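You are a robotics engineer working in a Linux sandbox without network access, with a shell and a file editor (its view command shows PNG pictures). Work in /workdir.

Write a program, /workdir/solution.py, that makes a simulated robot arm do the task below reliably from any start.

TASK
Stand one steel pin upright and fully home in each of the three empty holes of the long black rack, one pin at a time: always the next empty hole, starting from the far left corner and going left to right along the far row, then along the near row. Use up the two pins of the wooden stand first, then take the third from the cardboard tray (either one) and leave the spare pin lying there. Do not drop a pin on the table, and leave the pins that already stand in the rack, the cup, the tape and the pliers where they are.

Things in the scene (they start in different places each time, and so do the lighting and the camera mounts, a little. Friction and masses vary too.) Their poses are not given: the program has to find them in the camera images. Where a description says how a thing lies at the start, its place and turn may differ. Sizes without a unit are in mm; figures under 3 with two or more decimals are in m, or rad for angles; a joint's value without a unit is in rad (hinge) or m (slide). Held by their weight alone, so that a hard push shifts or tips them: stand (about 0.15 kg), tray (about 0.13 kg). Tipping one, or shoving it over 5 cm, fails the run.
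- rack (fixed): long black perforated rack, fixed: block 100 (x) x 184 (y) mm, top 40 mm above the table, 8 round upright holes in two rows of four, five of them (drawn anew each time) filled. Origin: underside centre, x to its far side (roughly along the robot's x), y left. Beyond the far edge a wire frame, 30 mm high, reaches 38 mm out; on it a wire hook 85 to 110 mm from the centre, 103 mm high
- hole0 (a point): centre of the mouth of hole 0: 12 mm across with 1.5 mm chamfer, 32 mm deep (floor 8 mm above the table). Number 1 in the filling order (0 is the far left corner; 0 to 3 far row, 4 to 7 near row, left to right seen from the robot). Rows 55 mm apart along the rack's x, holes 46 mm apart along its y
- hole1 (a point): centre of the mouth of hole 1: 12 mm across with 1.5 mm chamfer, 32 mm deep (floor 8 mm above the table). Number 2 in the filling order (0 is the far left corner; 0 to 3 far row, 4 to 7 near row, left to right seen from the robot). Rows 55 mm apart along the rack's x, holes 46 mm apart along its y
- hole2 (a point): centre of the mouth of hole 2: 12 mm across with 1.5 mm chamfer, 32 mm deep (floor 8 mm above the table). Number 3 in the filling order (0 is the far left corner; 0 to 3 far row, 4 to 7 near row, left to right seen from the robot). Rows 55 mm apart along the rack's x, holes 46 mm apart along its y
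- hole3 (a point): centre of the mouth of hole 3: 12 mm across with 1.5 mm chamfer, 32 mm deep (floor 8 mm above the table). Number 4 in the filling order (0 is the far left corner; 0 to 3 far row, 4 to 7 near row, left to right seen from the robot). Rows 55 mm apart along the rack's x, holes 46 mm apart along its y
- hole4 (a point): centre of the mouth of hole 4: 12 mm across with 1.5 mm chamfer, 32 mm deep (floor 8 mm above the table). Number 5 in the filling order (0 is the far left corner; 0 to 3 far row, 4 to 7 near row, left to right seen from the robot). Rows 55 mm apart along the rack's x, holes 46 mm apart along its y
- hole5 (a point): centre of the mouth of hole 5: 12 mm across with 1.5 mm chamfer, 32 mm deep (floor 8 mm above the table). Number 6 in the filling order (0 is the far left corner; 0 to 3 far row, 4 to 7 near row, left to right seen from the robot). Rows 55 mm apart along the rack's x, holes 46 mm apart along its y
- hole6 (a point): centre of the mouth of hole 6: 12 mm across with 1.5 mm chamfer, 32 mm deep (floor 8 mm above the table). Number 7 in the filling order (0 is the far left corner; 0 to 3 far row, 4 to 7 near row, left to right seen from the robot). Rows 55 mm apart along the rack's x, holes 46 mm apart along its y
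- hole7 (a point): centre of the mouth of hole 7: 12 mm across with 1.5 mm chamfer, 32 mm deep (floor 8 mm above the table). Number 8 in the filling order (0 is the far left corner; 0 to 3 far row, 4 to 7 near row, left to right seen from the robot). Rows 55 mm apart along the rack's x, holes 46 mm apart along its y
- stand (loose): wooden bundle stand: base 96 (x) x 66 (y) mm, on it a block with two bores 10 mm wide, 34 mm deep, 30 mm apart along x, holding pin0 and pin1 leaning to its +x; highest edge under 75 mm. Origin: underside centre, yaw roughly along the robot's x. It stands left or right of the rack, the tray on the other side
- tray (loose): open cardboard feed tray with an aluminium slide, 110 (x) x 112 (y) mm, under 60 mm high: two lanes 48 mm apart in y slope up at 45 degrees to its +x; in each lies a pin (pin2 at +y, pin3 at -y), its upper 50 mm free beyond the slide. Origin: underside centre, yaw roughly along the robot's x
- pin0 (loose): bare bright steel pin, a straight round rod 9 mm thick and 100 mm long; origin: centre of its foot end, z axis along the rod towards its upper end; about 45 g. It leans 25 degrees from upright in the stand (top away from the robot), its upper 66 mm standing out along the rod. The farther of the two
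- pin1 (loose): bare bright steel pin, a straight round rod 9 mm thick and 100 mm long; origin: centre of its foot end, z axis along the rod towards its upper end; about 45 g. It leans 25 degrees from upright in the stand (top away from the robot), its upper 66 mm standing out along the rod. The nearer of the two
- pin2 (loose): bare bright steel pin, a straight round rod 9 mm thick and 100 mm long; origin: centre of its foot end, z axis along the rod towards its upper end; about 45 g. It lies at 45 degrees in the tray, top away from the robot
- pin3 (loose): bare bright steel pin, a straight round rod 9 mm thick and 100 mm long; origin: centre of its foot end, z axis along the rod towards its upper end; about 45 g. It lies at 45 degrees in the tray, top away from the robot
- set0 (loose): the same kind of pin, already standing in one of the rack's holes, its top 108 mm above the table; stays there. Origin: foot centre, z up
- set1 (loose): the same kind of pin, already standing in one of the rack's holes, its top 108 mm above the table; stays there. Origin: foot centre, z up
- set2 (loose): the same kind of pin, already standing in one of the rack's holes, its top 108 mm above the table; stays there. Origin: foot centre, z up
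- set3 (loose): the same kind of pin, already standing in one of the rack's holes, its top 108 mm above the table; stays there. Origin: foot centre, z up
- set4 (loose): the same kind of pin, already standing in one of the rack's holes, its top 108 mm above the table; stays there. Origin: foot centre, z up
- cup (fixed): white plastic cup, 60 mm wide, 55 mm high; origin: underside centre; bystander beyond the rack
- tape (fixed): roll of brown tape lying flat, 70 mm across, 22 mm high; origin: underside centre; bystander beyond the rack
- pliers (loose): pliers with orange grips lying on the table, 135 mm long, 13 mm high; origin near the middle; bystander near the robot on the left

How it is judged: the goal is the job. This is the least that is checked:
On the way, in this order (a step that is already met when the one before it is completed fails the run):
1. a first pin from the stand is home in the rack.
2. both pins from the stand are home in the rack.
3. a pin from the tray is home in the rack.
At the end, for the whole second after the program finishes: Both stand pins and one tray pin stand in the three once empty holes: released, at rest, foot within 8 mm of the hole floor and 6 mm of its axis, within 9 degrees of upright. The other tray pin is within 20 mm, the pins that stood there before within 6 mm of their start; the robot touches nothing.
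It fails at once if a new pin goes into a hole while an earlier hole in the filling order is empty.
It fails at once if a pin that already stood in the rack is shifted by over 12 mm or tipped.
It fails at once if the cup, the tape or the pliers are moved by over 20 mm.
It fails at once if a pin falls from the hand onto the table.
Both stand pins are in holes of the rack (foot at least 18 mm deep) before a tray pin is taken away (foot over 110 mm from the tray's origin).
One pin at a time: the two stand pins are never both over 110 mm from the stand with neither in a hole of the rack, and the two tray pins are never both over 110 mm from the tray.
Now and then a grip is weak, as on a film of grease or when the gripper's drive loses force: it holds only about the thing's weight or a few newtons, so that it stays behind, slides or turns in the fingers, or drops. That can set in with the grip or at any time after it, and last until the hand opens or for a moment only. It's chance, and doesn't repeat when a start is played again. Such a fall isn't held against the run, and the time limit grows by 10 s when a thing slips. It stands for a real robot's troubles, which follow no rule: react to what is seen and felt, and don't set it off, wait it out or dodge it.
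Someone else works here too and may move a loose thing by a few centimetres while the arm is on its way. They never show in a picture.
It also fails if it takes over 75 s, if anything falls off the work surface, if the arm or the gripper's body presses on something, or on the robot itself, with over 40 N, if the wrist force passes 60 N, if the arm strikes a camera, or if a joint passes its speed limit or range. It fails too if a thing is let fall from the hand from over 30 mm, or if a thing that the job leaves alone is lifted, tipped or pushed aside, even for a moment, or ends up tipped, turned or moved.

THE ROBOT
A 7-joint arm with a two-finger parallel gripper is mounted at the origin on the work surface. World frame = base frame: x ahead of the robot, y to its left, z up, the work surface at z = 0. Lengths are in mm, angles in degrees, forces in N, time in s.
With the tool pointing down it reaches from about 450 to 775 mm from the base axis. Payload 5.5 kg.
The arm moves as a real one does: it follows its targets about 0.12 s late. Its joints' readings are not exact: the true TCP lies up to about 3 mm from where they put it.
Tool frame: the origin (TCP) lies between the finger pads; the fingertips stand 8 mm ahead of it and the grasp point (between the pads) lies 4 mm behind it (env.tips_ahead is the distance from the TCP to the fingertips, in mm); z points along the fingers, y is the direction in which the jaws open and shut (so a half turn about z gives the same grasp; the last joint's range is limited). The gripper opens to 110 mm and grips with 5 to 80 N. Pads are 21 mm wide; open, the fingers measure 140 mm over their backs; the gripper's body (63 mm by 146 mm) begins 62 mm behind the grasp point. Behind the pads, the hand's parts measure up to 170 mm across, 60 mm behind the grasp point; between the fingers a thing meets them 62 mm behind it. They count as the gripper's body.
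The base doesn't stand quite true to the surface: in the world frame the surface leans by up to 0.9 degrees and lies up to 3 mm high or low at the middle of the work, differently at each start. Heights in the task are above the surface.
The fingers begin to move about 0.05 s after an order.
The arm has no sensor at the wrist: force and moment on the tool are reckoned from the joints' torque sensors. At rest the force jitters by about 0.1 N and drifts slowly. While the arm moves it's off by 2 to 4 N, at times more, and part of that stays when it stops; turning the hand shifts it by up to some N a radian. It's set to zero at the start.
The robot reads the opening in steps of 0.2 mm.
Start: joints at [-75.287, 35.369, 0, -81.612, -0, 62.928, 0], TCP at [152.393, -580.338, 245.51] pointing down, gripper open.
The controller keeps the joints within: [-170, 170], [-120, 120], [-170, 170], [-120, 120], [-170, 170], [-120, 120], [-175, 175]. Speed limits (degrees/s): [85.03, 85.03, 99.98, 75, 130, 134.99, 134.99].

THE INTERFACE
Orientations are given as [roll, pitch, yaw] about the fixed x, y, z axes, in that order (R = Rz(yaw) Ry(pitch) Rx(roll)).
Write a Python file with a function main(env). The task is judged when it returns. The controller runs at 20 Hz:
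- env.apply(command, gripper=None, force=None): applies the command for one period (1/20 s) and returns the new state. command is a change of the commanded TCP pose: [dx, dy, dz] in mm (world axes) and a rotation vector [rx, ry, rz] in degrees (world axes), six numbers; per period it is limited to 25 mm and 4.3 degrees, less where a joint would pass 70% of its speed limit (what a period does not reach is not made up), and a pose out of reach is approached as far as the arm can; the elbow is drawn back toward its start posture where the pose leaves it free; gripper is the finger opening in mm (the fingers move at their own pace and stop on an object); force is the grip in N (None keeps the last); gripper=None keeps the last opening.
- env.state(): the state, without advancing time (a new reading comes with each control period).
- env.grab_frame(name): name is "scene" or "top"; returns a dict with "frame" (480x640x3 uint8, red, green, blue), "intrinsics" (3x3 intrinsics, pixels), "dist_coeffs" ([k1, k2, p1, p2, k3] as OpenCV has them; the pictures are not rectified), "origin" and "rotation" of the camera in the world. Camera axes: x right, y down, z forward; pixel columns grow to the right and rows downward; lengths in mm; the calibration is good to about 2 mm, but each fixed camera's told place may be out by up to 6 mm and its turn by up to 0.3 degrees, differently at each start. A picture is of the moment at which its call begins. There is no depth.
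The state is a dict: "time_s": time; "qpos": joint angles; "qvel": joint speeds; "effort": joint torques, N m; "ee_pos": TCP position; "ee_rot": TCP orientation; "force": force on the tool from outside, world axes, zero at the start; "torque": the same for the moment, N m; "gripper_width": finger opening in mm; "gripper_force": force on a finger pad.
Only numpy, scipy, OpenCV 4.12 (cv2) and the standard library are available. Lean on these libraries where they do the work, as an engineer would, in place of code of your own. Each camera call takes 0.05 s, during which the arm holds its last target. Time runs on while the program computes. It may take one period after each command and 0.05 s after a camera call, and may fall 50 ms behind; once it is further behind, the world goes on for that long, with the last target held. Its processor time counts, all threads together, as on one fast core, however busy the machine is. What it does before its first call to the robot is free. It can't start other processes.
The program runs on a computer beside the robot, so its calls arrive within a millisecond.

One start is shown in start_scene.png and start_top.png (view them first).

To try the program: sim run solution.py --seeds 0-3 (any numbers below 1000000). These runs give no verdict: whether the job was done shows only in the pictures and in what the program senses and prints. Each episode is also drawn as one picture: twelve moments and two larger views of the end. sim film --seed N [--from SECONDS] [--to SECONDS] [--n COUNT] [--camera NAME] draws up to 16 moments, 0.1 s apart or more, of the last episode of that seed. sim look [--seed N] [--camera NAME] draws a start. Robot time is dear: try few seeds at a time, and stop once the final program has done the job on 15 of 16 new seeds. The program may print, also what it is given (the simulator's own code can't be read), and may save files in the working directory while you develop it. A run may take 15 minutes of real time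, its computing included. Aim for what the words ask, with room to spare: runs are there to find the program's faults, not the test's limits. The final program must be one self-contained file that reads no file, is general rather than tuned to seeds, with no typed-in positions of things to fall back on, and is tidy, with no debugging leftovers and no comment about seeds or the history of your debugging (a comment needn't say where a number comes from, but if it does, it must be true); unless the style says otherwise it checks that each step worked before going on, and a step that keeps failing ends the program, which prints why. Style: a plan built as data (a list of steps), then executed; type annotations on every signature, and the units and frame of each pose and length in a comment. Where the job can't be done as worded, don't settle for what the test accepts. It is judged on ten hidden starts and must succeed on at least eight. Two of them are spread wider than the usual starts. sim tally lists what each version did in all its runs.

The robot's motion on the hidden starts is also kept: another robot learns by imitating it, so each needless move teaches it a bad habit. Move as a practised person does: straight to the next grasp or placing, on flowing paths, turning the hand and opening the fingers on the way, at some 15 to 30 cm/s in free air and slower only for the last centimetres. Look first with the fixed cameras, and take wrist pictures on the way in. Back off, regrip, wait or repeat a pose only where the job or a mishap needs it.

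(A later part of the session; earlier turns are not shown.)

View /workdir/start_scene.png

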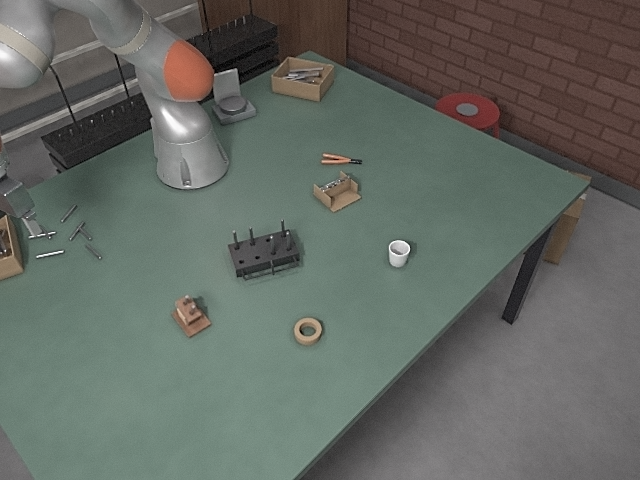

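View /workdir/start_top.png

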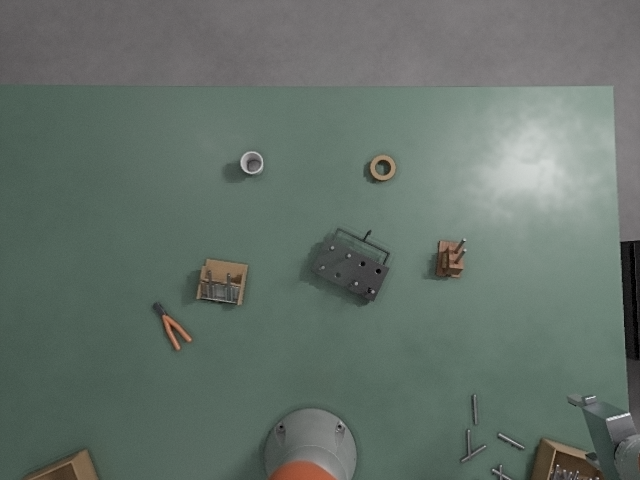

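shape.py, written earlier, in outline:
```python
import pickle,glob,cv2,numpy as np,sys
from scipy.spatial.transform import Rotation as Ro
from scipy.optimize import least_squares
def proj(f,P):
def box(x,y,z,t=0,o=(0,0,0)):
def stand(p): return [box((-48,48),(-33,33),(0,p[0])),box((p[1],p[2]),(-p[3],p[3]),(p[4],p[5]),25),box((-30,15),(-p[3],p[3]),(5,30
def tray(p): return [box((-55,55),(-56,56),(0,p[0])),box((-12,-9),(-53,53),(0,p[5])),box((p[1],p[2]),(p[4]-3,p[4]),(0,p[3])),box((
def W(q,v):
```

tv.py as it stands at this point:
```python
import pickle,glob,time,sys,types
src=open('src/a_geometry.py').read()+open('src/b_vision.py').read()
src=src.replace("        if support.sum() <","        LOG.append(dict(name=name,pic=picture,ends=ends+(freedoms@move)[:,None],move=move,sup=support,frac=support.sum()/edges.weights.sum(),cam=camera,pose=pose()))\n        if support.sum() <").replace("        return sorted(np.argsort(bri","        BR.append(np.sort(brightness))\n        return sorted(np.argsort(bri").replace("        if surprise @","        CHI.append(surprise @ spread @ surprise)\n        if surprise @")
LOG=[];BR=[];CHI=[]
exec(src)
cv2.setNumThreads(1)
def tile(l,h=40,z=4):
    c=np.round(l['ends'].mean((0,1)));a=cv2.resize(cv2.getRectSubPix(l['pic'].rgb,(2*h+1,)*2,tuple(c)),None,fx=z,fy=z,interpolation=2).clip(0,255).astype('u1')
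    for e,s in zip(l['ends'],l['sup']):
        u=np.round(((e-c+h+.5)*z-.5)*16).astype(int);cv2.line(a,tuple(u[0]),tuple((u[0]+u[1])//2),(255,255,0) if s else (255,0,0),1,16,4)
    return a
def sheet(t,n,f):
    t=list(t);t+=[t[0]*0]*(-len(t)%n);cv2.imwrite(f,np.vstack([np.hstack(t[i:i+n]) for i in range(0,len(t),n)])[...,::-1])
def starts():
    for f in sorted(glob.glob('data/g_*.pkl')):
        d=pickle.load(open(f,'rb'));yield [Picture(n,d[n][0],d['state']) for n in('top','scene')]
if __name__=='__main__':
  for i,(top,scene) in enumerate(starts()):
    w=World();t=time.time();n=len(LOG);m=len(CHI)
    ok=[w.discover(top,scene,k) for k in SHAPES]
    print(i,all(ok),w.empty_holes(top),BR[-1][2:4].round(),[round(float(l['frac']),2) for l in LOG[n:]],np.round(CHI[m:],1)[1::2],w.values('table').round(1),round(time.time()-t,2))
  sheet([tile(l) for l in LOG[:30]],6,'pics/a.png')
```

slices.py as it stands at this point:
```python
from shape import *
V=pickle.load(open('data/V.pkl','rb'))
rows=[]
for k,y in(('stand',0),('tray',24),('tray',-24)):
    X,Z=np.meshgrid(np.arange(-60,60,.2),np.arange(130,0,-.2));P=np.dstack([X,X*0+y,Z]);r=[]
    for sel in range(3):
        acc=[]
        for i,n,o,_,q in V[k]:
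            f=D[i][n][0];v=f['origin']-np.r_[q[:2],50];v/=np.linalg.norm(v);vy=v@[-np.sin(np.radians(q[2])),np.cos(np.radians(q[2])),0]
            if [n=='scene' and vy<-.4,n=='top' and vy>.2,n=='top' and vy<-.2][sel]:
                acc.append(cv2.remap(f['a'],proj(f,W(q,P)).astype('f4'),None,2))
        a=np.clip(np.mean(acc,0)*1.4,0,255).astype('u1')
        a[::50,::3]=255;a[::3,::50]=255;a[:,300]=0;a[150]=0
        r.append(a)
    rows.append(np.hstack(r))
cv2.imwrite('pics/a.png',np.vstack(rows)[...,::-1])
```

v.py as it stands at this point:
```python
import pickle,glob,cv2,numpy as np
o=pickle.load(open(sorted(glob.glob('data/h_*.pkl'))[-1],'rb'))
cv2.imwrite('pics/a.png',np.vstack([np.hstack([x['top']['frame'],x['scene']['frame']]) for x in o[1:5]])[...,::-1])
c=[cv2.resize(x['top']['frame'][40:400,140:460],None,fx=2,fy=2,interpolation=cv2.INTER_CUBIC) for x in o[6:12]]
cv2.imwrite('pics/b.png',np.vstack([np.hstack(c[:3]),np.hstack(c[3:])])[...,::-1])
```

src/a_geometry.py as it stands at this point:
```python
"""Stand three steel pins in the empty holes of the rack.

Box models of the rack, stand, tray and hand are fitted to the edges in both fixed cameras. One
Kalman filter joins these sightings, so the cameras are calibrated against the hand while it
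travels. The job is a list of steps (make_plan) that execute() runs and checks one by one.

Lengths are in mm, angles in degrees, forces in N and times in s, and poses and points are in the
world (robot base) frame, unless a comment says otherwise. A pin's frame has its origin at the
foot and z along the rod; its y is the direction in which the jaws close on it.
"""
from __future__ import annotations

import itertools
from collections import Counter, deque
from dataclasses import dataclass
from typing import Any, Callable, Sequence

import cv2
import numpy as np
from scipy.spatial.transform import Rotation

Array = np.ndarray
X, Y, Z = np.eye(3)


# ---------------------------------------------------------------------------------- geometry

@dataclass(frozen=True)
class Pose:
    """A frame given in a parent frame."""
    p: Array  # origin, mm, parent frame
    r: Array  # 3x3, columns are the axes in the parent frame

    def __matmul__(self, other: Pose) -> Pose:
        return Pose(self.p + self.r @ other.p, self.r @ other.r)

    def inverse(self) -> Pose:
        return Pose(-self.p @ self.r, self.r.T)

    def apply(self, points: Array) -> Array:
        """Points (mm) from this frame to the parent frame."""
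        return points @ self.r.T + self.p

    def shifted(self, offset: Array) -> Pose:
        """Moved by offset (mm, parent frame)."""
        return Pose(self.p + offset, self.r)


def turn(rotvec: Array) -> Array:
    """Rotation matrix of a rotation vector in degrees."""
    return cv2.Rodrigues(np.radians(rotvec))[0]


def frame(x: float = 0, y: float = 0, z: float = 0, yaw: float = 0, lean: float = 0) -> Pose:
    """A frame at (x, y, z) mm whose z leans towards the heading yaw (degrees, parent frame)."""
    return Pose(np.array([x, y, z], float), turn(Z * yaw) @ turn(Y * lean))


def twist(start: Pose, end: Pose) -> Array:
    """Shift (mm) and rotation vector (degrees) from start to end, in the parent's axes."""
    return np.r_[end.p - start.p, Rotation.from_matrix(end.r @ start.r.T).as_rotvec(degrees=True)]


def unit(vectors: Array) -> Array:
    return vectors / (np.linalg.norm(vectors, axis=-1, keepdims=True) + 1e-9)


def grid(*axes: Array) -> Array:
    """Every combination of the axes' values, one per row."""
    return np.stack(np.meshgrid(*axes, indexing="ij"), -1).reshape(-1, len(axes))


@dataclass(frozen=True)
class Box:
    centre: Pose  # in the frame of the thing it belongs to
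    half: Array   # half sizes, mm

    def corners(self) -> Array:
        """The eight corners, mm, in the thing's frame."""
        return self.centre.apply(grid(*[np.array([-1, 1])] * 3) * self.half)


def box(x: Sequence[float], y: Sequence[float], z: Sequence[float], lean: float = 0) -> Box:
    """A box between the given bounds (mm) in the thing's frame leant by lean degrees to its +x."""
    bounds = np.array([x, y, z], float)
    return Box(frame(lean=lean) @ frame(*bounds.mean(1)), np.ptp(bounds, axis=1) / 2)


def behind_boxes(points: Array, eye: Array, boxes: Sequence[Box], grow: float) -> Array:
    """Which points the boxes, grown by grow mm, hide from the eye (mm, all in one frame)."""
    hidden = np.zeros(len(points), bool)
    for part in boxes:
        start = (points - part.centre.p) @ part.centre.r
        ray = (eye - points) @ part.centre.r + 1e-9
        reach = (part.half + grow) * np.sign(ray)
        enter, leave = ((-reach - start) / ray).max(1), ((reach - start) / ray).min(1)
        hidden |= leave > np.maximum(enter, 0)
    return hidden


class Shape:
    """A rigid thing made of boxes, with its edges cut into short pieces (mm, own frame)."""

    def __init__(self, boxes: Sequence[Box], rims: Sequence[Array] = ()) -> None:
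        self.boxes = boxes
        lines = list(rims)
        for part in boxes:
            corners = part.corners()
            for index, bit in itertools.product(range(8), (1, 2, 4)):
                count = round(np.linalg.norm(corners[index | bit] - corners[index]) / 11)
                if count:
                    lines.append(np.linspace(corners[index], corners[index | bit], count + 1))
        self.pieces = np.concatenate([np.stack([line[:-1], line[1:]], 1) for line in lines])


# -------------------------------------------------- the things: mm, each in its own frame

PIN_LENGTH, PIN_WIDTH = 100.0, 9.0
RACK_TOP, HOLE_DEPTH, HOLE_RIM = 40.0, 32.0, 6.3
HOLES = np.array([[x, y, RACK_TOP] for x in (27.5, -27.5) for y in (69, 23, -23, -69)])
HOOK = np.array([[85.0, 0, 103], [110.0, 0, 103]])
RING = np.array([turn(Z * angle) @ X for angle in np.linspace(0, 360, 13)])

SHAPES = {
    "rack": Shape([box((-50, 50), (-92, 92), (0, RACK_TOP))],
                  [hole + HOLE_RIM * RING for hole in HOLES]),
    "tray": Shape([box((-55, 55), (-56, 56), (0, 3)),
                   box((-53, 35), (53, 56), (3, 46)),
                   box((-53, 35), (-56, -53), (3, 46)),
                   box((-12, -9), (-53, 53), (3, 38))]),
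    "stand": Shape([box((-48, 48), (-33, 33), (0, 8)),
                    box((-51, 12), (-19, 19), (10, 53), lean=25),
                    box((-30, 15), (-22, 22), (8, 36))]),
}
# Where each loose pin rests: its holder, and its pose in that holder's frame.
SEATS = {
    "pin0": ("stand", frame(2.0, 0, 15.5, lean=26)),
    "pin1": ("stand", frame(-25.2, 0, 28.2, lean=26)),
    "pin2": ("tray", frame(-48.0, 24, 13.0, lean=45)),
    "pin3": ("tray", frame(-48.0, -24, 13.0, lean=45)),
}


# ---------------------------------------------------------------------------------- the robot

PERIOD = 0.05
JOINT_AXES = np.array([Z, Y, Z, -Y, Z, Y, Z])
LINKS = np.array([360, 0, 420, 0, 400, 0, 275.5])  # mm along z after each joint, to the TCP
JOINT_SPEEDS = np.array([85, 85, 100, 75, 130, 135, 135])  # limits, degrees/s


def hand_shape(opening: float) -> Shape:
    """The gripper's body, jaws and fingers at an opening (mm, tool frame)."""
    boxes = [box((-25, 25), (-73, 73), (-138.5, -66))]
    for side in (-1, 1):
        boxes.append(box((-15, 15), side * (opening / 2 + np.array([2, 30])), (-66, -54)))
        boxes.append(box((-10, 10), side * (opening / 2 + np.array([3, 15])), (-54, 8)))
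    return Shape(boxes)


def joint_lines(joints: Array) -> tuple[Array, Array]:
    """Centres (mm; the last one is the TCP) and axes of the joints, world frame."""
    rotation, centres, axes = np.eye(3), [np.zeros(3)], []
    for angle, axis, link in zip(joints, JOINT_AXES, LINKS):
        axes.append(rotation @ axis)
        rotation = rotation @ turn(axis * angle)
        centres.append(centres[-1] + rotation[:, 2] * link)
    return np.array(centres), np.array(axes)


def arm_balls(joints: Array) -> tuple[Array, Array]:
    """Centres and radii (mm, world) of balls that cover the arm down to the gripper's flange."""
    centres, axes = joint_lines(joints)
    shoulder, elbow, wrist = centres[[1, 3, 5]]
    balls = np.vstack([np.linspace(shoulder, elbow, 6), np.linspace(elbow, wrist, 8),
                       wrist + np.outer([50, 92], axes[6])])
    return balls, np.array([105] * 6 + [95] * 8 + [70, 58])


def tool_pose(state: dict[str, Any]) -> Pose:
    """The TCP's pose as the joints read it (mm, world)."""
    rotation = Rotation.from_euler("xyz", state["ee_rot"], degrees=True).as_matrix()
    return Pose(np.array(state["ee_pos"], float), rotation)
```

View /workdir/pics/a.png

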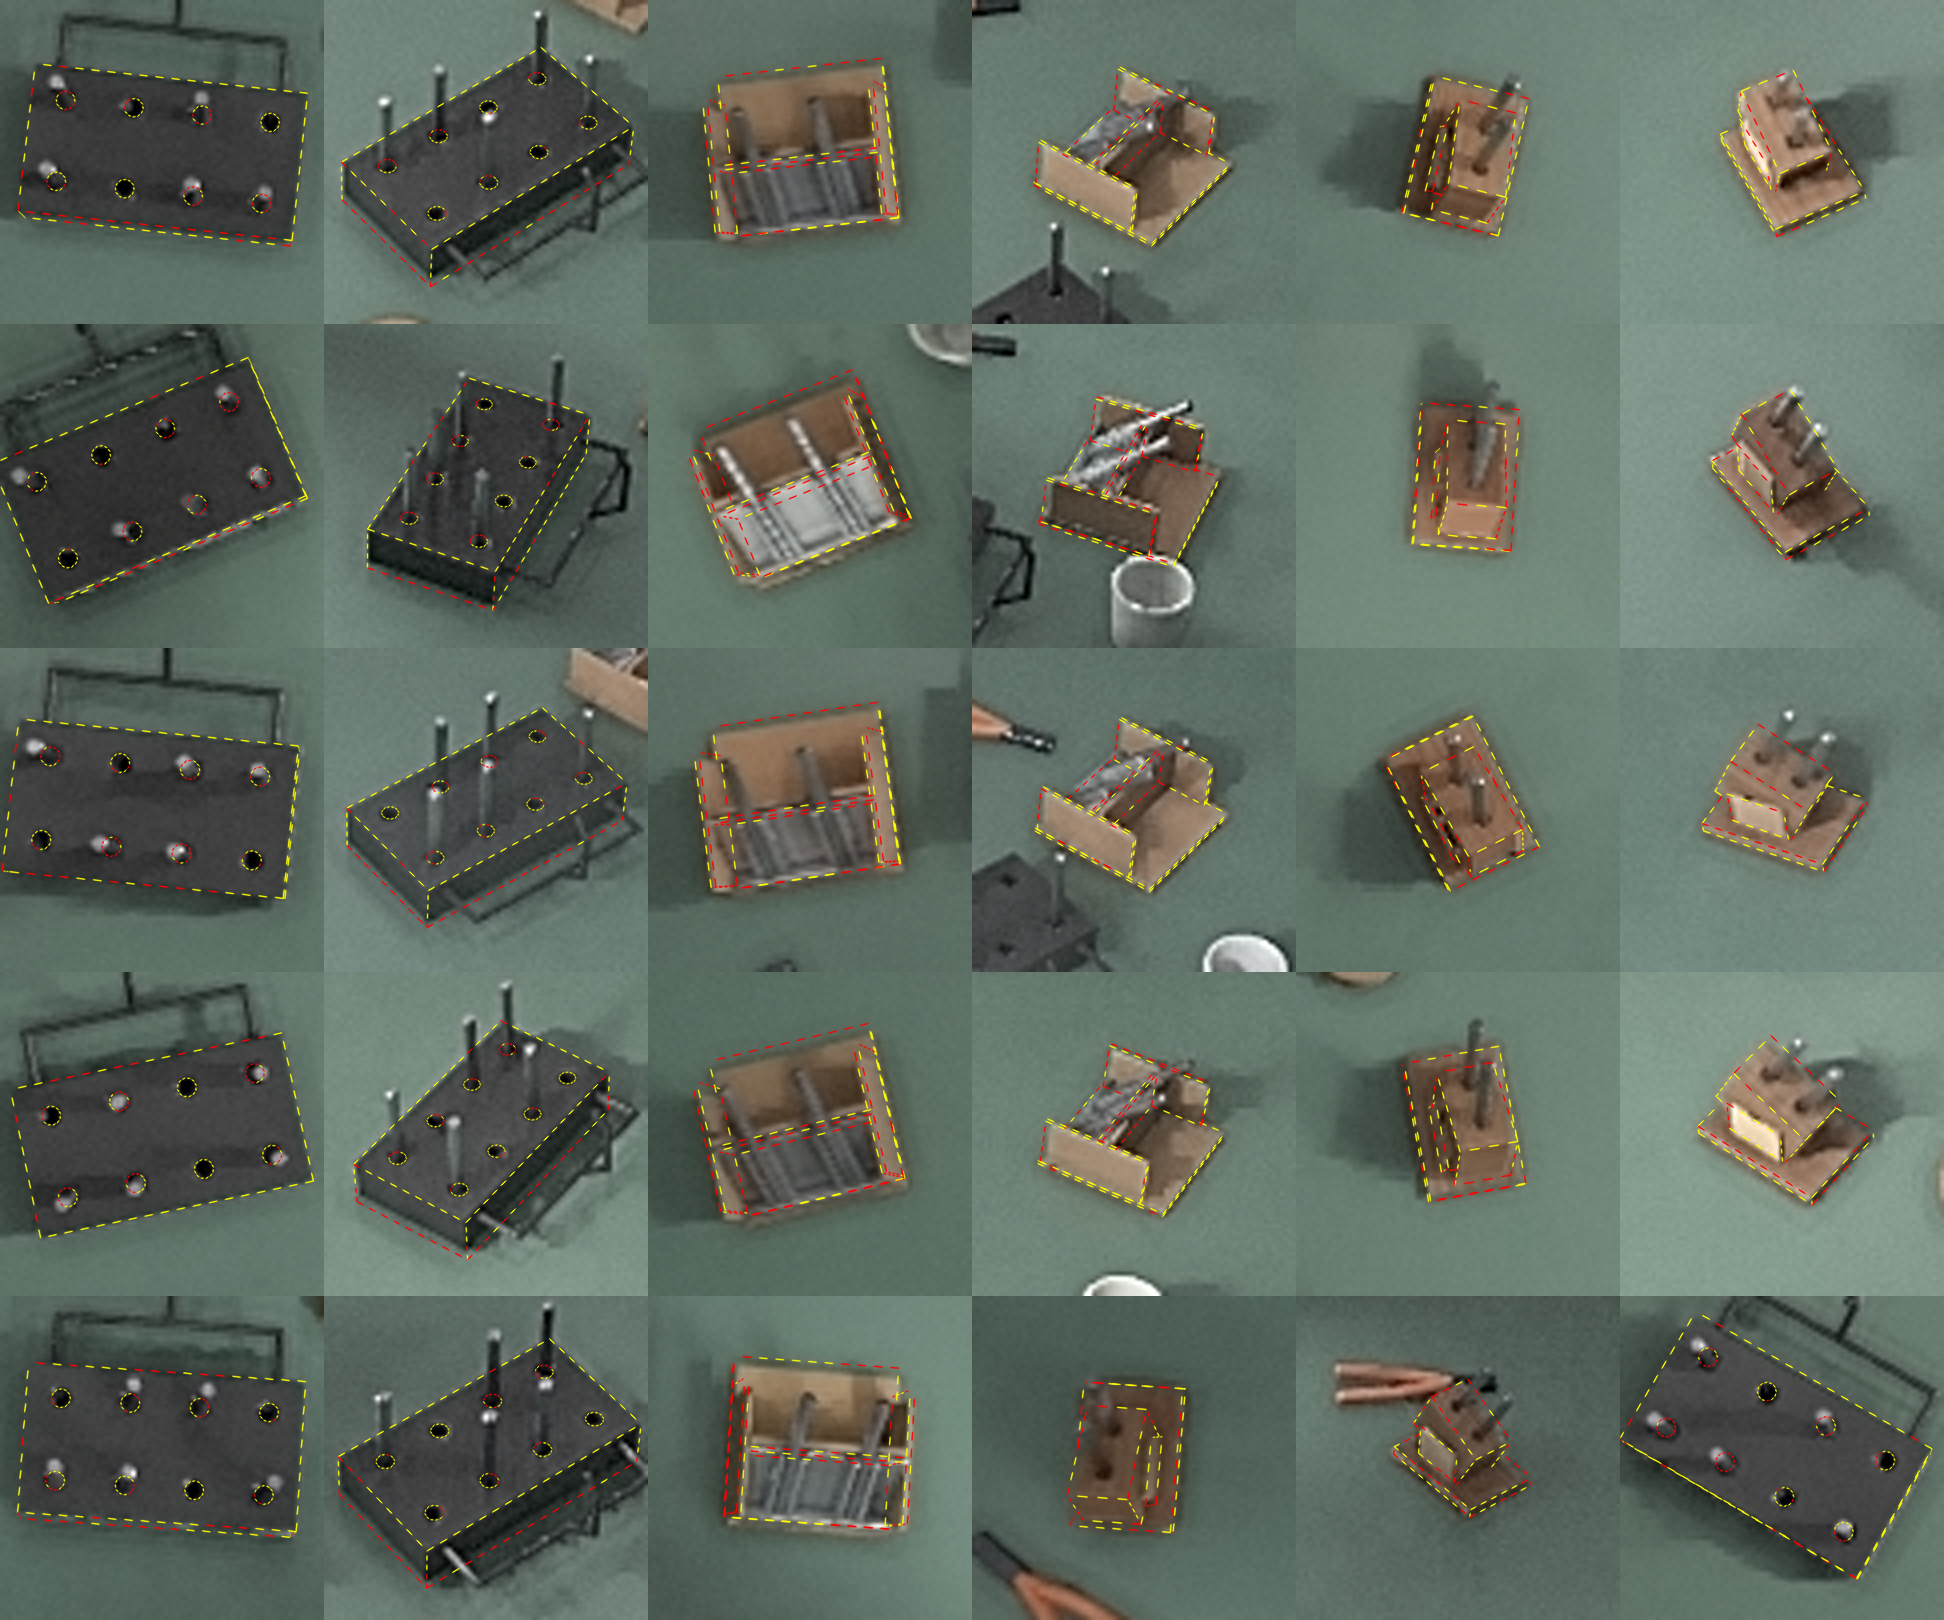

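```bash
cd /workdir; cat > refine.py <<'E'
exec(open('tv.py').read().split("if __name__")[0])
from scipy.optimize import minimize
V=pickle.load(open('data/V.pkl','rb'));P=list(starts())
k=sys.argv[1]
def tray(p,w=0): return [box((p[0],p[1]),(-p[2],p[2]),(0,p[3])),*[box((p[4],p[5]),(s*p[6],s*p[7]),(p[3],p[8])) for s in(1,-1)],box((p[9],p[10]),(-p[6],p[6]),(p[3],p[11])),
   box((p[12],p[12]+3),(-p[6],p[6]),(p[13],p[14]),45),box((p[15],p[12]),(-p[6],p[6]),(p[13],p[13]+3),45)]
def stand(p,w=0): return [box((-p[0],p[0]),(-p[1],p[1]),(0,p[2])),box((p[3],p[4]),(-p[5],p[5]),(p[6],p[7]),25),box((p[8],p[9]),(-p[10],p[10]),(p[2],p[11]))]
def rack(p,w=0): return [box((-p[0],p[0]),(-p[1],p[1]),(p[2],40))]
def hand(p,w):
    b=[box((-p[0],p[0]),(-p[1],p[1]),(p[2],p[3]))]
    for s in(-1,1): b+=[box((-p[4],p[4]),s*(w/2+p[5:7]),(p[3],p[7])),box((-p[8],p[8]),s*(w/2+p[9:11]),(p[7],8))]
    return b
p=np.array({'tray':[-55,53,56,3,-53,35,53,56,46,-10,-7,38,-38.6,-28,25,-48],'stand':[48,33,8,-51,12,19,10,53,-30,15,22,36],'rack':[50,92,0,6.3],'hand':[25,73,-138.5,-66,15,2,30,-54,10,3,15]}[k],float)
M=globals()[k];p0=p.copy()
def pieces(p,w):
    L=[]
    for b,b0 in zip(M(p,w),M(p0,w)):
        c,c0=b.corners(),b0.corners()
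        for i,bit in itertools.product(range(8),(1,2,4)):
            n=round(np.linalg.norm(c0[i|bit]-c0[i])/11)
            if n:L.append(np.linspace(c[i],c[i|bit],n+1))
    if k=='rack':L+=[h+p[3]*RING for h in HOLES]
    return np.concatenate([np.stack([l[:-1],l[1:]],1) for l in L])
views=[]
if k=='hand':
    o=pickle.load(open(sorted(glob.glob('data/h_*.pkl'))[-1],'rb'));w=World()
    for j,x in enumerate(o[1:]):
        for n in('scene','top'):
            pic=Picture(n,x[n],x['state']);ok=w.sight_hand(pic);print(j,n,ok,LOG[-1]['move'],round(LOG[-1]['frac'],2),round(CHI[-1],1))
        if j>3: views.append([pic,LOG[-1]['cam'],w.hand(x['state']),np.zeros(3),x['state']['gripper_width']])
    sheet([tile(l) for l in LOG[:10]],5,'pics/b.png')
elif k=='rack':
    for t,s in P:
        w=World();w.discover(t,s,'rack');views+=[[c,w.camera(c),w.thing('rack'),np.zeros(3),0] for c in(t,s)]
else:
    for i,n,o,_,q in V[k]:
        pic=P[i][n=='scene'];views.append([pic,pic.told,frame(q[0],q[1],yaw=q[2]),np.zeros(3),0])
pose=lambda v,d:v[2].shifted(d) if k=='hand' else v[2]@frame(d[0],d[1],yaw=d[2])
def score(v,pc,d):
    e=v[1].project(pose(v,d).apply(pc[v[5]]));a=e[:,1]-e[:,0];n=unit(a)[:,::-1]*[1,-1]
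    q=e[:,None,None,0]+np.array([.17,.5,.83])[:,None,None]*a[:,None,None]+np.array([-.5,.5])[:,None]*n[:,None,None]
    c=sample(v[0].features,q).mean(1);return np.log1p(np.linalg.norm(c[:,1]-c[:,0],axis=1)/12)@v[6]
for it in range(8):
    ws={v[4] for v in views};pc={w:pieces(p,w) for w in ws}
    for v in views:
        vis=~behind_boxes(pc[v[4]].mean(1),pose(v,v[3]).inverse().apply(v[1].pose.p),M(p,v[4]),-.05)
        e=v[1].project(pose(v,v[3]).apply(pc[v[4]][vis]));v[5:]=vis,np.minimum(np.linalg.norm(e[:,1]-e[:,0],axis=1),4)/4
        if it or k=='hand': v[3]=minimize(lambda d:-score(v,pc[v[4]],d),v[3],method='Nelder-Mead',options=dict(initial_simplex=v[3]+np.vstack([np.zeros(3),np.eye(3)]),xatol=.05,fatol=.05)).x
    for j in range(len(p)):
        ds=np.arange(-4,5)*(1 if it<3 else .25);s=[]
        for d in ds:
            q=p.copy();q[j]+=d;pc={w:pieces(q,w) for w in ws};s.append(sum(score(v,pc[v[4]],v[3]) for v in views))
        p[j]+=ds[np.argmax(s)]
    print(k,p.tolist(),round(max(s)))
E
export OMP_NUM_THREADS=1; for k in hand rack stand tray; do python3 refine.py $k > data/$k.txt 2>&1 & done; wait; cat data/{hand,rack,stand,tray}.txt
cat > slices2.py <<'E'
from shape import *
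V=pickle.load(open('data/V.pkl','rb'))
A,B=np.meshgrid(np.arange(-60,60,.2),np.arange(60,-60,-.2));r=[]
for k,P,sel in(('tray',np.dstack([A,B,A*0+3]),'top'),('tray',np.dstack([A,B,A*0+3]),'scene'),('tray',np.dstack([A,A*0-56,B+30]),'scene'),('stand',np.dstack([A,B,A*0+8]),'top'),('stand',np.dstack([A,B,A*0+8]),'scene'),('stand',np.dstack([A,A*0-20,B+30]),'scene')):
    a=np.clip(np.mean([cv2.remap(D[i][n][0]['a'],proj(D[i][n][0],W(q,P)).astype('f4'),None,2) for i,n,o,_,q in V[k] if n==sel],0)*1.4,0,255).astype('u1')
    a[::50,::3]=255;a[::3,::50]=255;a[:,300]=0;a[300]=0;r.append(a)
cv2.imwrite('pics/a.png',np.vstack([np.hstack(r[:3]),np.hstack(r[3:])])[...,::-1])
E
python3 slices2.py
```

View /workdir/pics/a.png

View /workdir/pics/b.png

```text
0 scene True [-0.97 -4.7 ] 0.51 4.5
0 top True [-0.73 -0.5 ] 0.74 0.2
1 scene True [-0.37  0.5 ] 0.57 1.9
1 top True [-0.27 -0.5 ] 0.69 1.3
2 scene True [0.27 0.57] 0.64 9.3
2 top True [0.03 0.5 ] 0.7 3.6
3 scene True [ 0.8  -0.46] 0.62 9.4
3 top True [ 1.  -0.5] 0.62 7.0
4 scene True [0.06 0.8 ] 0.58 2.6
4 top True [ 0.23 -2.26] 0.44 6.5
5 scene False [ 0.23 -2.26] 0.44 6.5
5 top True [0. 2.] 0.46 2.9
6 scene False [0. 2.] 0.46 2.9
6 top True [ 0.27 -0.24] 0.58 2.5
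7 scene False [ 0.27 -0.24] 0.58 2.5
7 top False [0.5  2.36] 0.51 116.1
8 scene False [0.5  2.36] 0.51 116.1
8 top False [0.47 2.24] 0.4 42.0
9 scene False [0.47 2.24] 0.4 42.0
9 top True [-0.5  -0.76] 0.49 5.8
10 scene False [-0.5  -0.76] 0.49 5.8
10 top False [1.2  1.17] 0.42 44.7
hand [25.0, 73.0, -138.5, -68.0, 15.0, 4.0, 28.0, -54.0, 10.0, 3.0, 15.0] 770
hand [25.0, 73.0, -138.5, -68.0, 15.0, 4.0, 28.0, -54.0, 10.0, 3.0, 15.0] 799
hand [25.0, 73.0, -138.5, -68.0, 15.0, 4.0, 28.0, -54.0, 10.0, 3.0, 15.0] 812
hand [25.0, 73.0, -138.5, -68.0, 15.0, 4.25, 28.5, -54.0, 10.5, 3.25, 14.75] 822
hand [25.0, 73.0, -138.5, -68.0, 15.0, 4.0, 28.5, -54.0, 10.5, 3.25, 14.75] 833
hand [25.0, 73.0, -138.5, -68.0, 15.0, 4.0, 28.5, -54.0, 10.5, 3.25, 14.75] 833
hand [25.0, 73.0, -138.5, -68.0, 15.0, 4.0, 28.5, -54.0, 10.5, 3.25, 14.75] 833
hand [25.0, 73.0, -138.5, -68.0, 15.0, 4.0, 28.5, -54.0, 10.5, 3.25, 14.75] 833
rack [50.0, 92.0, 4.0, 6.3] 5081
rack [50.0, 91.0, 7.0, 6.3] 5213
rack [50.0, 91.0, 8.0, 6.3] 5269
rack [50.0, 91.5, 8.5, 6.05] 5310
rack [50.0, 91.75, 8.75, 6.05] 5268
rack [50.0, 91.75, 8.75, 6.05] 5276
rack [50.0, 91.75, 8.75, 6.05] 5277
rack [50.0, 91.75, 8.75, 6.05] 5277
stand [48.0, 33.0, 7.0, -51.0, 12.0, 18.0, 12.0, 52.0, -26.0, 15.0, 20.0, 40.0] 3807
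stand [48.0, 33.0, 7.0, -51.0, 12.0, 18.0, 12.0, 52.0, -26.0, 14.0, 20.0, 40.0] 3932
stand [48.0, 33.0, 7.0, -51.0, 12.0, 18.0, 12.0, 52.0, -26.0, 14.0, 20.0, 40.0] 3918
stand [47.75, 32.75, 6.5, -51.25, 12.0, 18.0, 12.5, 52.5, -25.75, 13.5, 20.25, 40.25] 3932
stand [47.5, 32.5, 6.25, -51.25, 12.0, 18.0, 12.75, 52.5, -25.75, 13.5, 20.25, 40.25] 3935
stand [47.25, 32.5, 6.0, -51.5, 12.0, 18.0, 13.25, 52.5, -25.75, 13.5, 20.25, 40.25] 4003
stand [47.25, 32.5, 6.0, -51.5, 12.0, 18.0, 13.25, 52.5, -25.75, 13.5, 20.25, 40.25] 4002
stand [47.25, 32.5, 6.0, -51.5, 12.0, 18.0, 13.25, 52.5, -25.75, 13.5, 20.25, 40.25] 4003
tray [-53.0, 52.0, 56.0, 2.0, -52.0, 33.0, 53.0, 54.0, 47.0, -6.0, -7.0, 39.0, -34.6, -27.0, 26.0, -48.0] 9424
tray [-53.0, 52.0, 56.0, 1.0, -52.0, 33.0, 53.0, 54.0, 47.0, -2.0, -11.0, 39.0, -34.6, -27.0, 26.0, -48.0] 9013
tray [-53.0, 52.0, 56.0, 0.0, -53.0, 33.0, 53.0, 54.0, 47.0, -4.0, -7.0, 39.0, -34.6, -27.0, 26.0, -48.0] 9980
tray [-53.0, 51.75, 56.0, 0.0, -53.0, 33.0, 53.5, 53.75, 46.5, -4.0, -8.0, 40.0, -34.6, -27.0, 26.0, -48.0] 9773
tray [-53.0, 51.75, 56.0, 0.0, -53.0, 32.75, 53.5, 53.75, 46.25, -3.75, -9.0, 41.0, -34.6, -27.0, 26.0, -48.0] 9900
tray [-53.0, 51.75, 56.0, 0.0, -53.0, 32.75, 53.5, 53.75, 46.0, -3.75, -8.0, 40.75, -33.6, -27.0, 27.0, -48.0] 9942
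tray [-53.0, 51.5, 56.0, -0.25, -53.25, 32.5, 53.5, 53.75, 45.75, -2.75, -7.75, 39.75, -33.6, -27.0, 27.25, -48.0] 10029
tray [-53.0, 51.5, 56.0, 0.25, -53.75, 32.5, 53.5, 53.5, 45.25, -3.75, -7.75, 39.75, -33.6, -27.0, 27.5, -48.0] 9658
```

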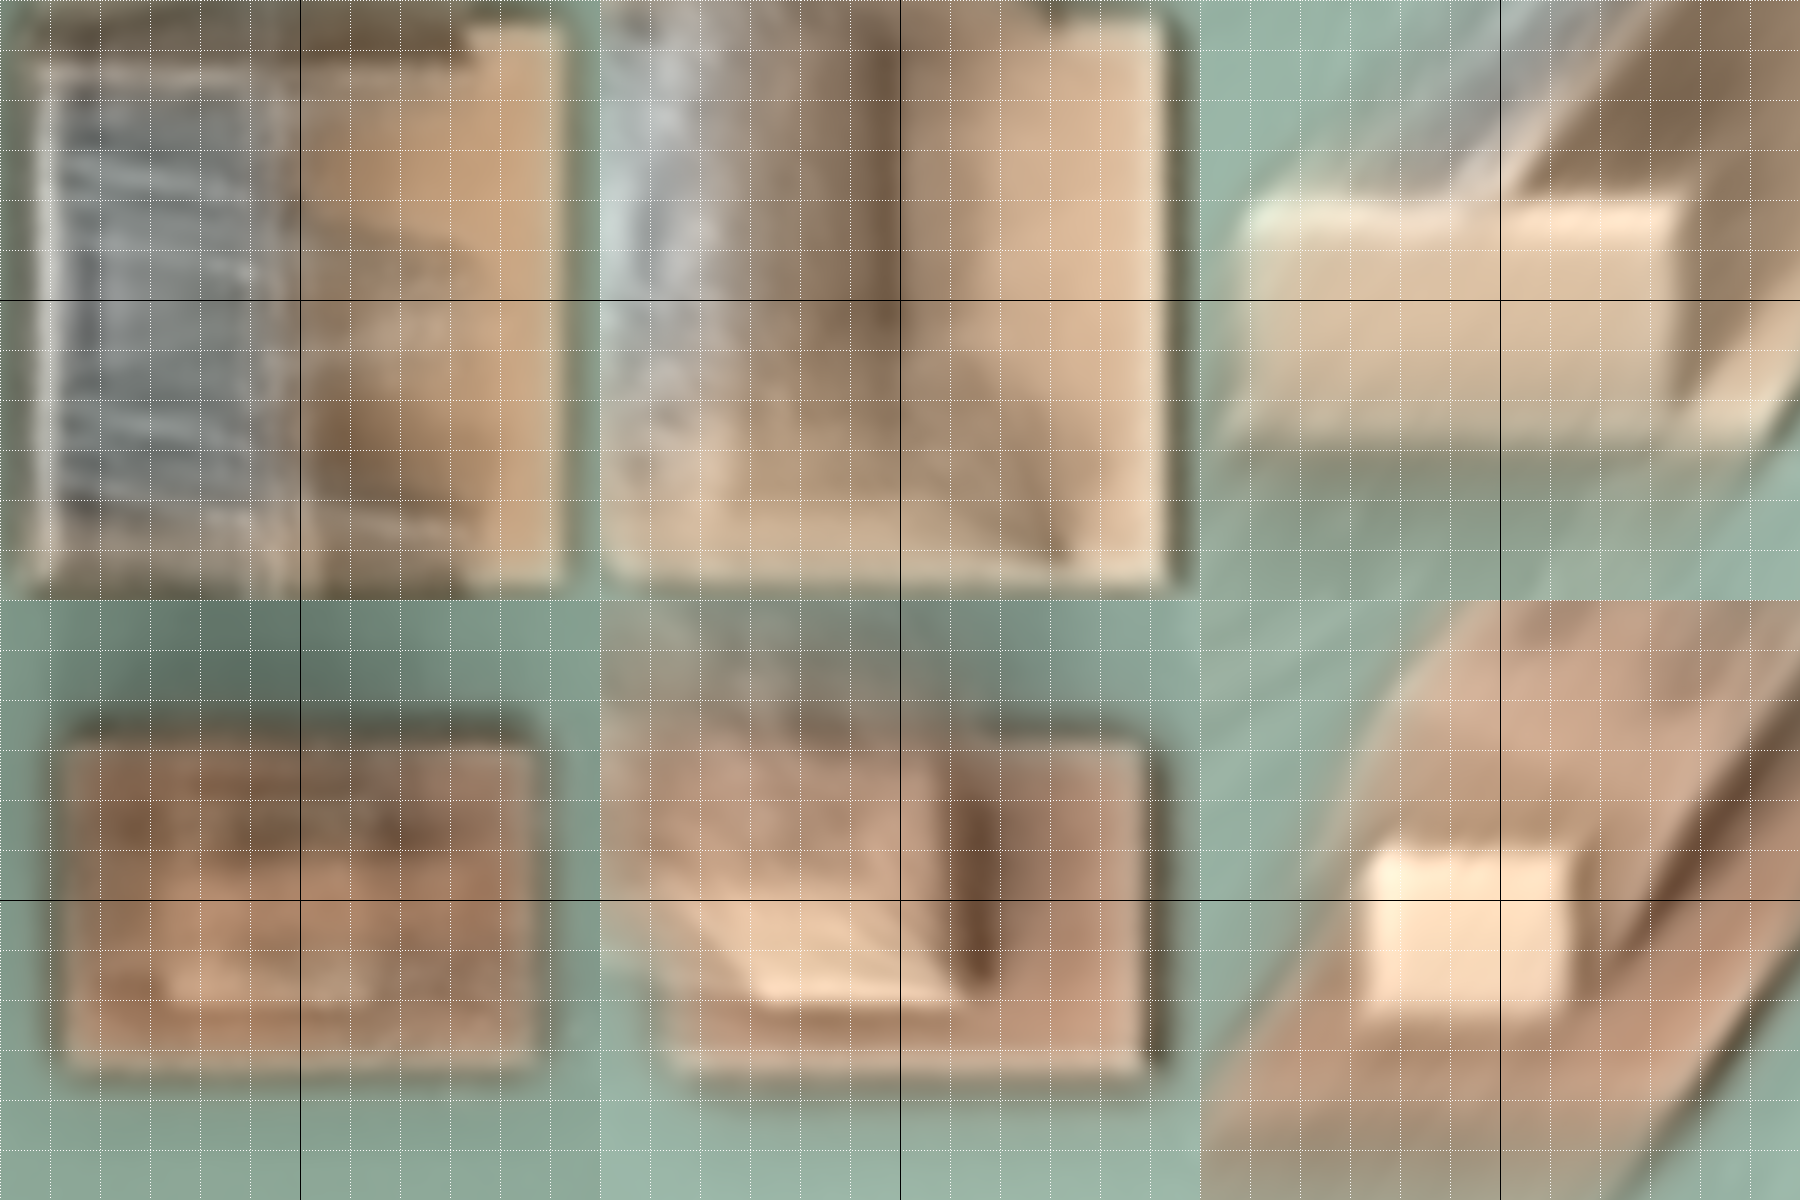

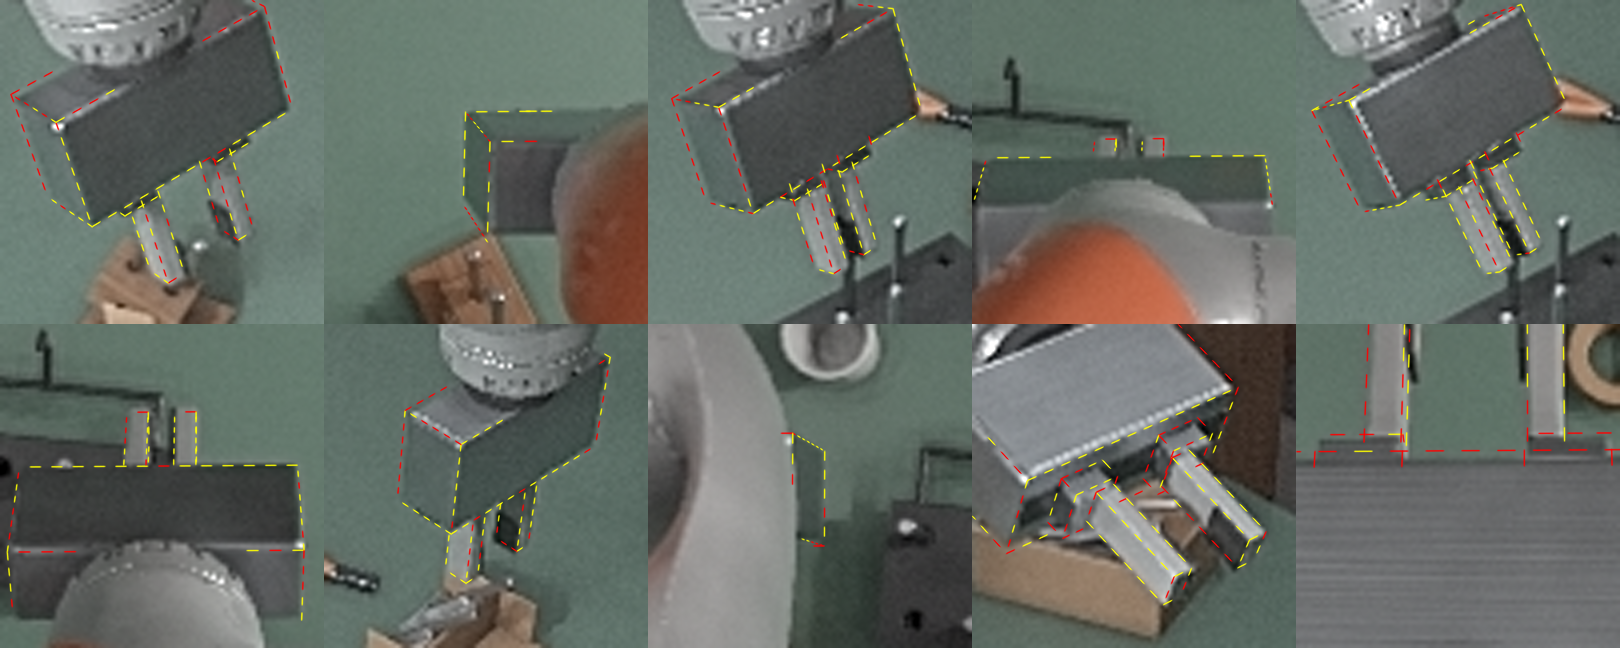

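```bash
cd /workdir; export OMP_NUM_THREADS=1; python3 - <<'E'
s=open('refine.py').read()
a=s.index('def tray');b=s.index('def stand')
s=s[:a]+"""def tray(p,w=0): return [box((p[0],p[1]),(-p[2],p[2]),(1,3)),*[box((p[3],p[4]),(s*p[5],s*(p[5]+2)),(3,p[6])) for s in(1,-1)],box((p[7]-4,p[7]),(-p[5],p[5]),(3,p[8])),
   box((p[9]-1,p[9]),(-50,50),(p[10]-1,p[10]))]
"""+s[b:]
s=s.replace("[-55,53,56,3,-53,35,53,56,46,-10,-7,38,-38.6,-28,25,-48]","[-53,52,56,-53,33,53,47,-3,39,-48,14]")
open('refine.py','w').write(s)
E
python3 refine.py tray | tail -3
python3 - <<'E'
s=open('src/a_geometry.py').read()
a=s.index('SHAPES = {');b=s.index('# Where each loose')
s=s[:a]+'''SHAPES = {
    "rack": Shape([box((-50, 50), (-92, 92), (8, RACK_TOP))],
                  [hole + HOLE_RIM * RING for hole in HOLES]),
    "tray": Shape([box((-53, 52), (-56, 56), (1, 3)),
                   box((-53, 33), (53, 55), (3, 47)),
                   box((-53, 33), (-55, -53), (3, 47)),
                   box((-7, -3), (-53, 53), (3, 39)),
                   box((-49, -48), (-50, 50), (13, 14))]),
    "stand": Shape([box((-47.5, 47.5), (-32.5, 32.5), (0, 6)),
                    box((-51.5, 12), (-18, 18), (13, 52.5), lean=25),
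                    box((-26, 13.5), (-20.3, 20.3), (6, 40))]),
}
'''+s[b:]
s=s.replace('32.0, 6.3','32.0, 6.0').replace("box((-25, 25), (-73, 73), (-138.5, -66))","box((-24.5, 24.5), (-72.5, 72.5), (-138.5, -68.5))").replace("np.array([2, 30])), (-66, -54)","np.array([4, 28.5])), (-68.5, -54)")
open('src/a_geometry.py','w').write(s)
E
python3 tv.py
```

```text
tray [-52.25, 52.0, 56.0, -53.0, 33.0, 52.75, 47.0, 0.0, 47.25, -52.0, 17.0] 9690
tray [-52.25, 52.0, 56.0, -53.0, 33.0, 52.75, 47.0, 0.0, 47.25, -52.0, 17.0] 9707
tray [-52.25, 52.0, 56.0, -53.0, 33.0, 52.75, 47.0, 0.0, 47.25, -52.0, 17.0] 9707
0 True [1, 3, 5] [ 84. 187.] [0.7, 0.89, 0.67, 0.78, 0.78, 0.73] [2.9 3.4 0.3] [0.3 0.3 0.2] 0.56
1 True [1, 2, 4] [101. 146.] [0.66, 0.83, 0.58, 0.54, 0.72, 0.74] [ 2.2  2.5 12. ] [-0.3  0.4  0.6] 0.47
2 True [1, 4, 7] [101. 242.] [0.75, 0.88, 0.6, 0.81, 0.74, 0.79] [4.3 1.  0.8] [ 0.6  0.4 -0. ] 0.48
3 True [0, 2, 6] [131. 223.] [0.74, 0.85, 0.61, 0.76, 0.75, 0.73] [1.  4.5 2.6] [ 0.2  0.1 -0.6] 0.48
4 True [0, 3, 6] [ 96. 168.] [0.64, 0.88, 0.55, 0.6, 0.64, 0.67] [4.2 6.9 0.8] [-0.5  0.3  0.1] 0.4
5 True [1, 3, 6] [111. 241.] [0.78, 0.86, 0.67, 0.8, 0.69, 0.71] [2.  1.1 3.9] [0.2 0.3 0.1] 0.39
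6 True [2, 5, 7] [ 89. 213.] [0.65, 0.74, 0.67, 0.62, 0.59, 0.72] [1.7 2.9 9.5] [ 0.1  0.1 -0.2] 0.39
7 True [0, 1, 3] [107. 258.] [0.7, 0.81, 0.49, 0.62, 0.78, 0.77] [0.8 0.7 1.7] [-0.1  0.2  0.1] 0.38
8 True [1, 3, 7] [ 80. 234.] [0.76, 0.89, 0.45, 0.61, 0.66, 0.7] [2.6 5.8 7.4] [-0.6  0.1 -0.4] 0.39
9 True [0, 4, 7] [148. 231.] [0.77, 0.88, 0.57, 0.6, 0.75, 0.74] [1.8 4.5 4.9] [ 0.2 -0.3  0.4] 0.39
10 True [3, 4, 5] [110. 226.] [0.7, 0.91, 0.68, 0.78, 0.69, 0.72] [1.4 4.  1. ] [-0.   0.3  0.1] 0.43
11 True [2, 3, 6] [ 81. 252.] [0.84, 0.86, 0.58, 0.59, 0.77, 0.74] [0.5 3.8 2.5] [-0.3 -0.3 -0.3] 0.36
12 True [1, 4, 7] [131. 230.] [0.74, 0.83, 0.72, 0.53, 0.47, 0.62] [1.3 9.3 8.9] [-0.1 -0.3 -0.1] 0.39
13 True [0, 2, 7] [108. 250.] [0.82, 0.9, 0.73, 0.73, 0.71, 0.83] [0.5 1.9 2.1] [-0.1 -0.1  0.4] 0.42
14 True [0, 1, 3] [128. 222.] [0.66, 0.89, 0.65, 0.54, 0.75, 0.62] [0.3 1.1 3.6] [ 0.1 -0.3 -0.5] 0.44
15 True [1, 5, 6] [122. 246.] [0.83, 0.83, 0.61, 0.55, 0.66, 0.68] [ 0.3 11.5  0. ] [-0.2 -0.  -0.2] 0.43
16 True [1, 3, 7] [ 76. 224.] [0.77, 0.84, 0.53, 0.66, 0.7, 0.64] [3.8 6.5 4.7] [ 0.2  0.2 -0.3] 0.44
17 True [5, 6, 7] [105. 185.] [0.73, 0.78, 0.64, 0.67, 0.75, 0.72] [0.8 3.4 3.1] [-0.3  0.3 -0.5] 0.32
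18 False [4, 5, 7] [ 96. 185.] [0.68, 0.9, 0.75, 0.73] [4.6 0.7] [-0.5  0.5  0.1] 0.28
19 True [0, 1, 3] [163. 231.] [0.8, 0.85, 0.5, 0.68, 0.69, 0.74] [ 3.1 14.   0. ] [-0.1  0.5 -0.3] 0.36
20 True [5, 6, 7] [ 73. 210.] [0.72, 0.89, 0.52, 0.65, 0.66, 0.7] [1.8 3.7 4.3] [-0.1 -0.7 -0.2] 0.43
21 True [0, 3, 6] [103. 215.] [0.72, 0.89, 0.67, 0.67, 0.78, 0.77] [2.5 3.4 4.7] [ 0.2 -0.  -0.2] 0.42
22 True [0, 2, 5] [ 74. 232.] [0.66, 0.77, 0.48, 0.59, 0.76, 0.65] [0.8 3.4 0.5] [ 0.1 -0.4 -0. ] 0.42
23 True [0, 1, 5] [ 87. 259.] [0.77, 0.88, 0.68, 0.72, 0.76, 0.71] [1.6 3.1 3.2] [ 0.4 -0.2 -0. ] 0.47
24 True [0, 1, 7] [ 87. 224.] [0.8, 0.87, 0.68, 0.79, 0.65, 0.77] [2.9 1.4 6.5] [-0.7  0.3  0.1] 0.36
25 True [3, 5, 7] [129. 185.] [0.81, 0.85, 0.54, 0.62, 0.74, 0.74] [1.3 4.2 5.4] [-0.6 -0.2  0.2] 0.29
26 True [1, 4, 6] [ 86. 228.] [0.85, 0.9, 0.58, 0.68, 0.8, 0.77] [2.8 5.  3.9] [-0.3  0.2 -0. ] 0.32
27 True [1, 3, 6] [ 86. 223.] [0.73, 0.82, 0.67, 0.66, 0.78, 0.64] [1.7 5.1 9. ] [ 0.3  0.1 -0.3] 0.36
```

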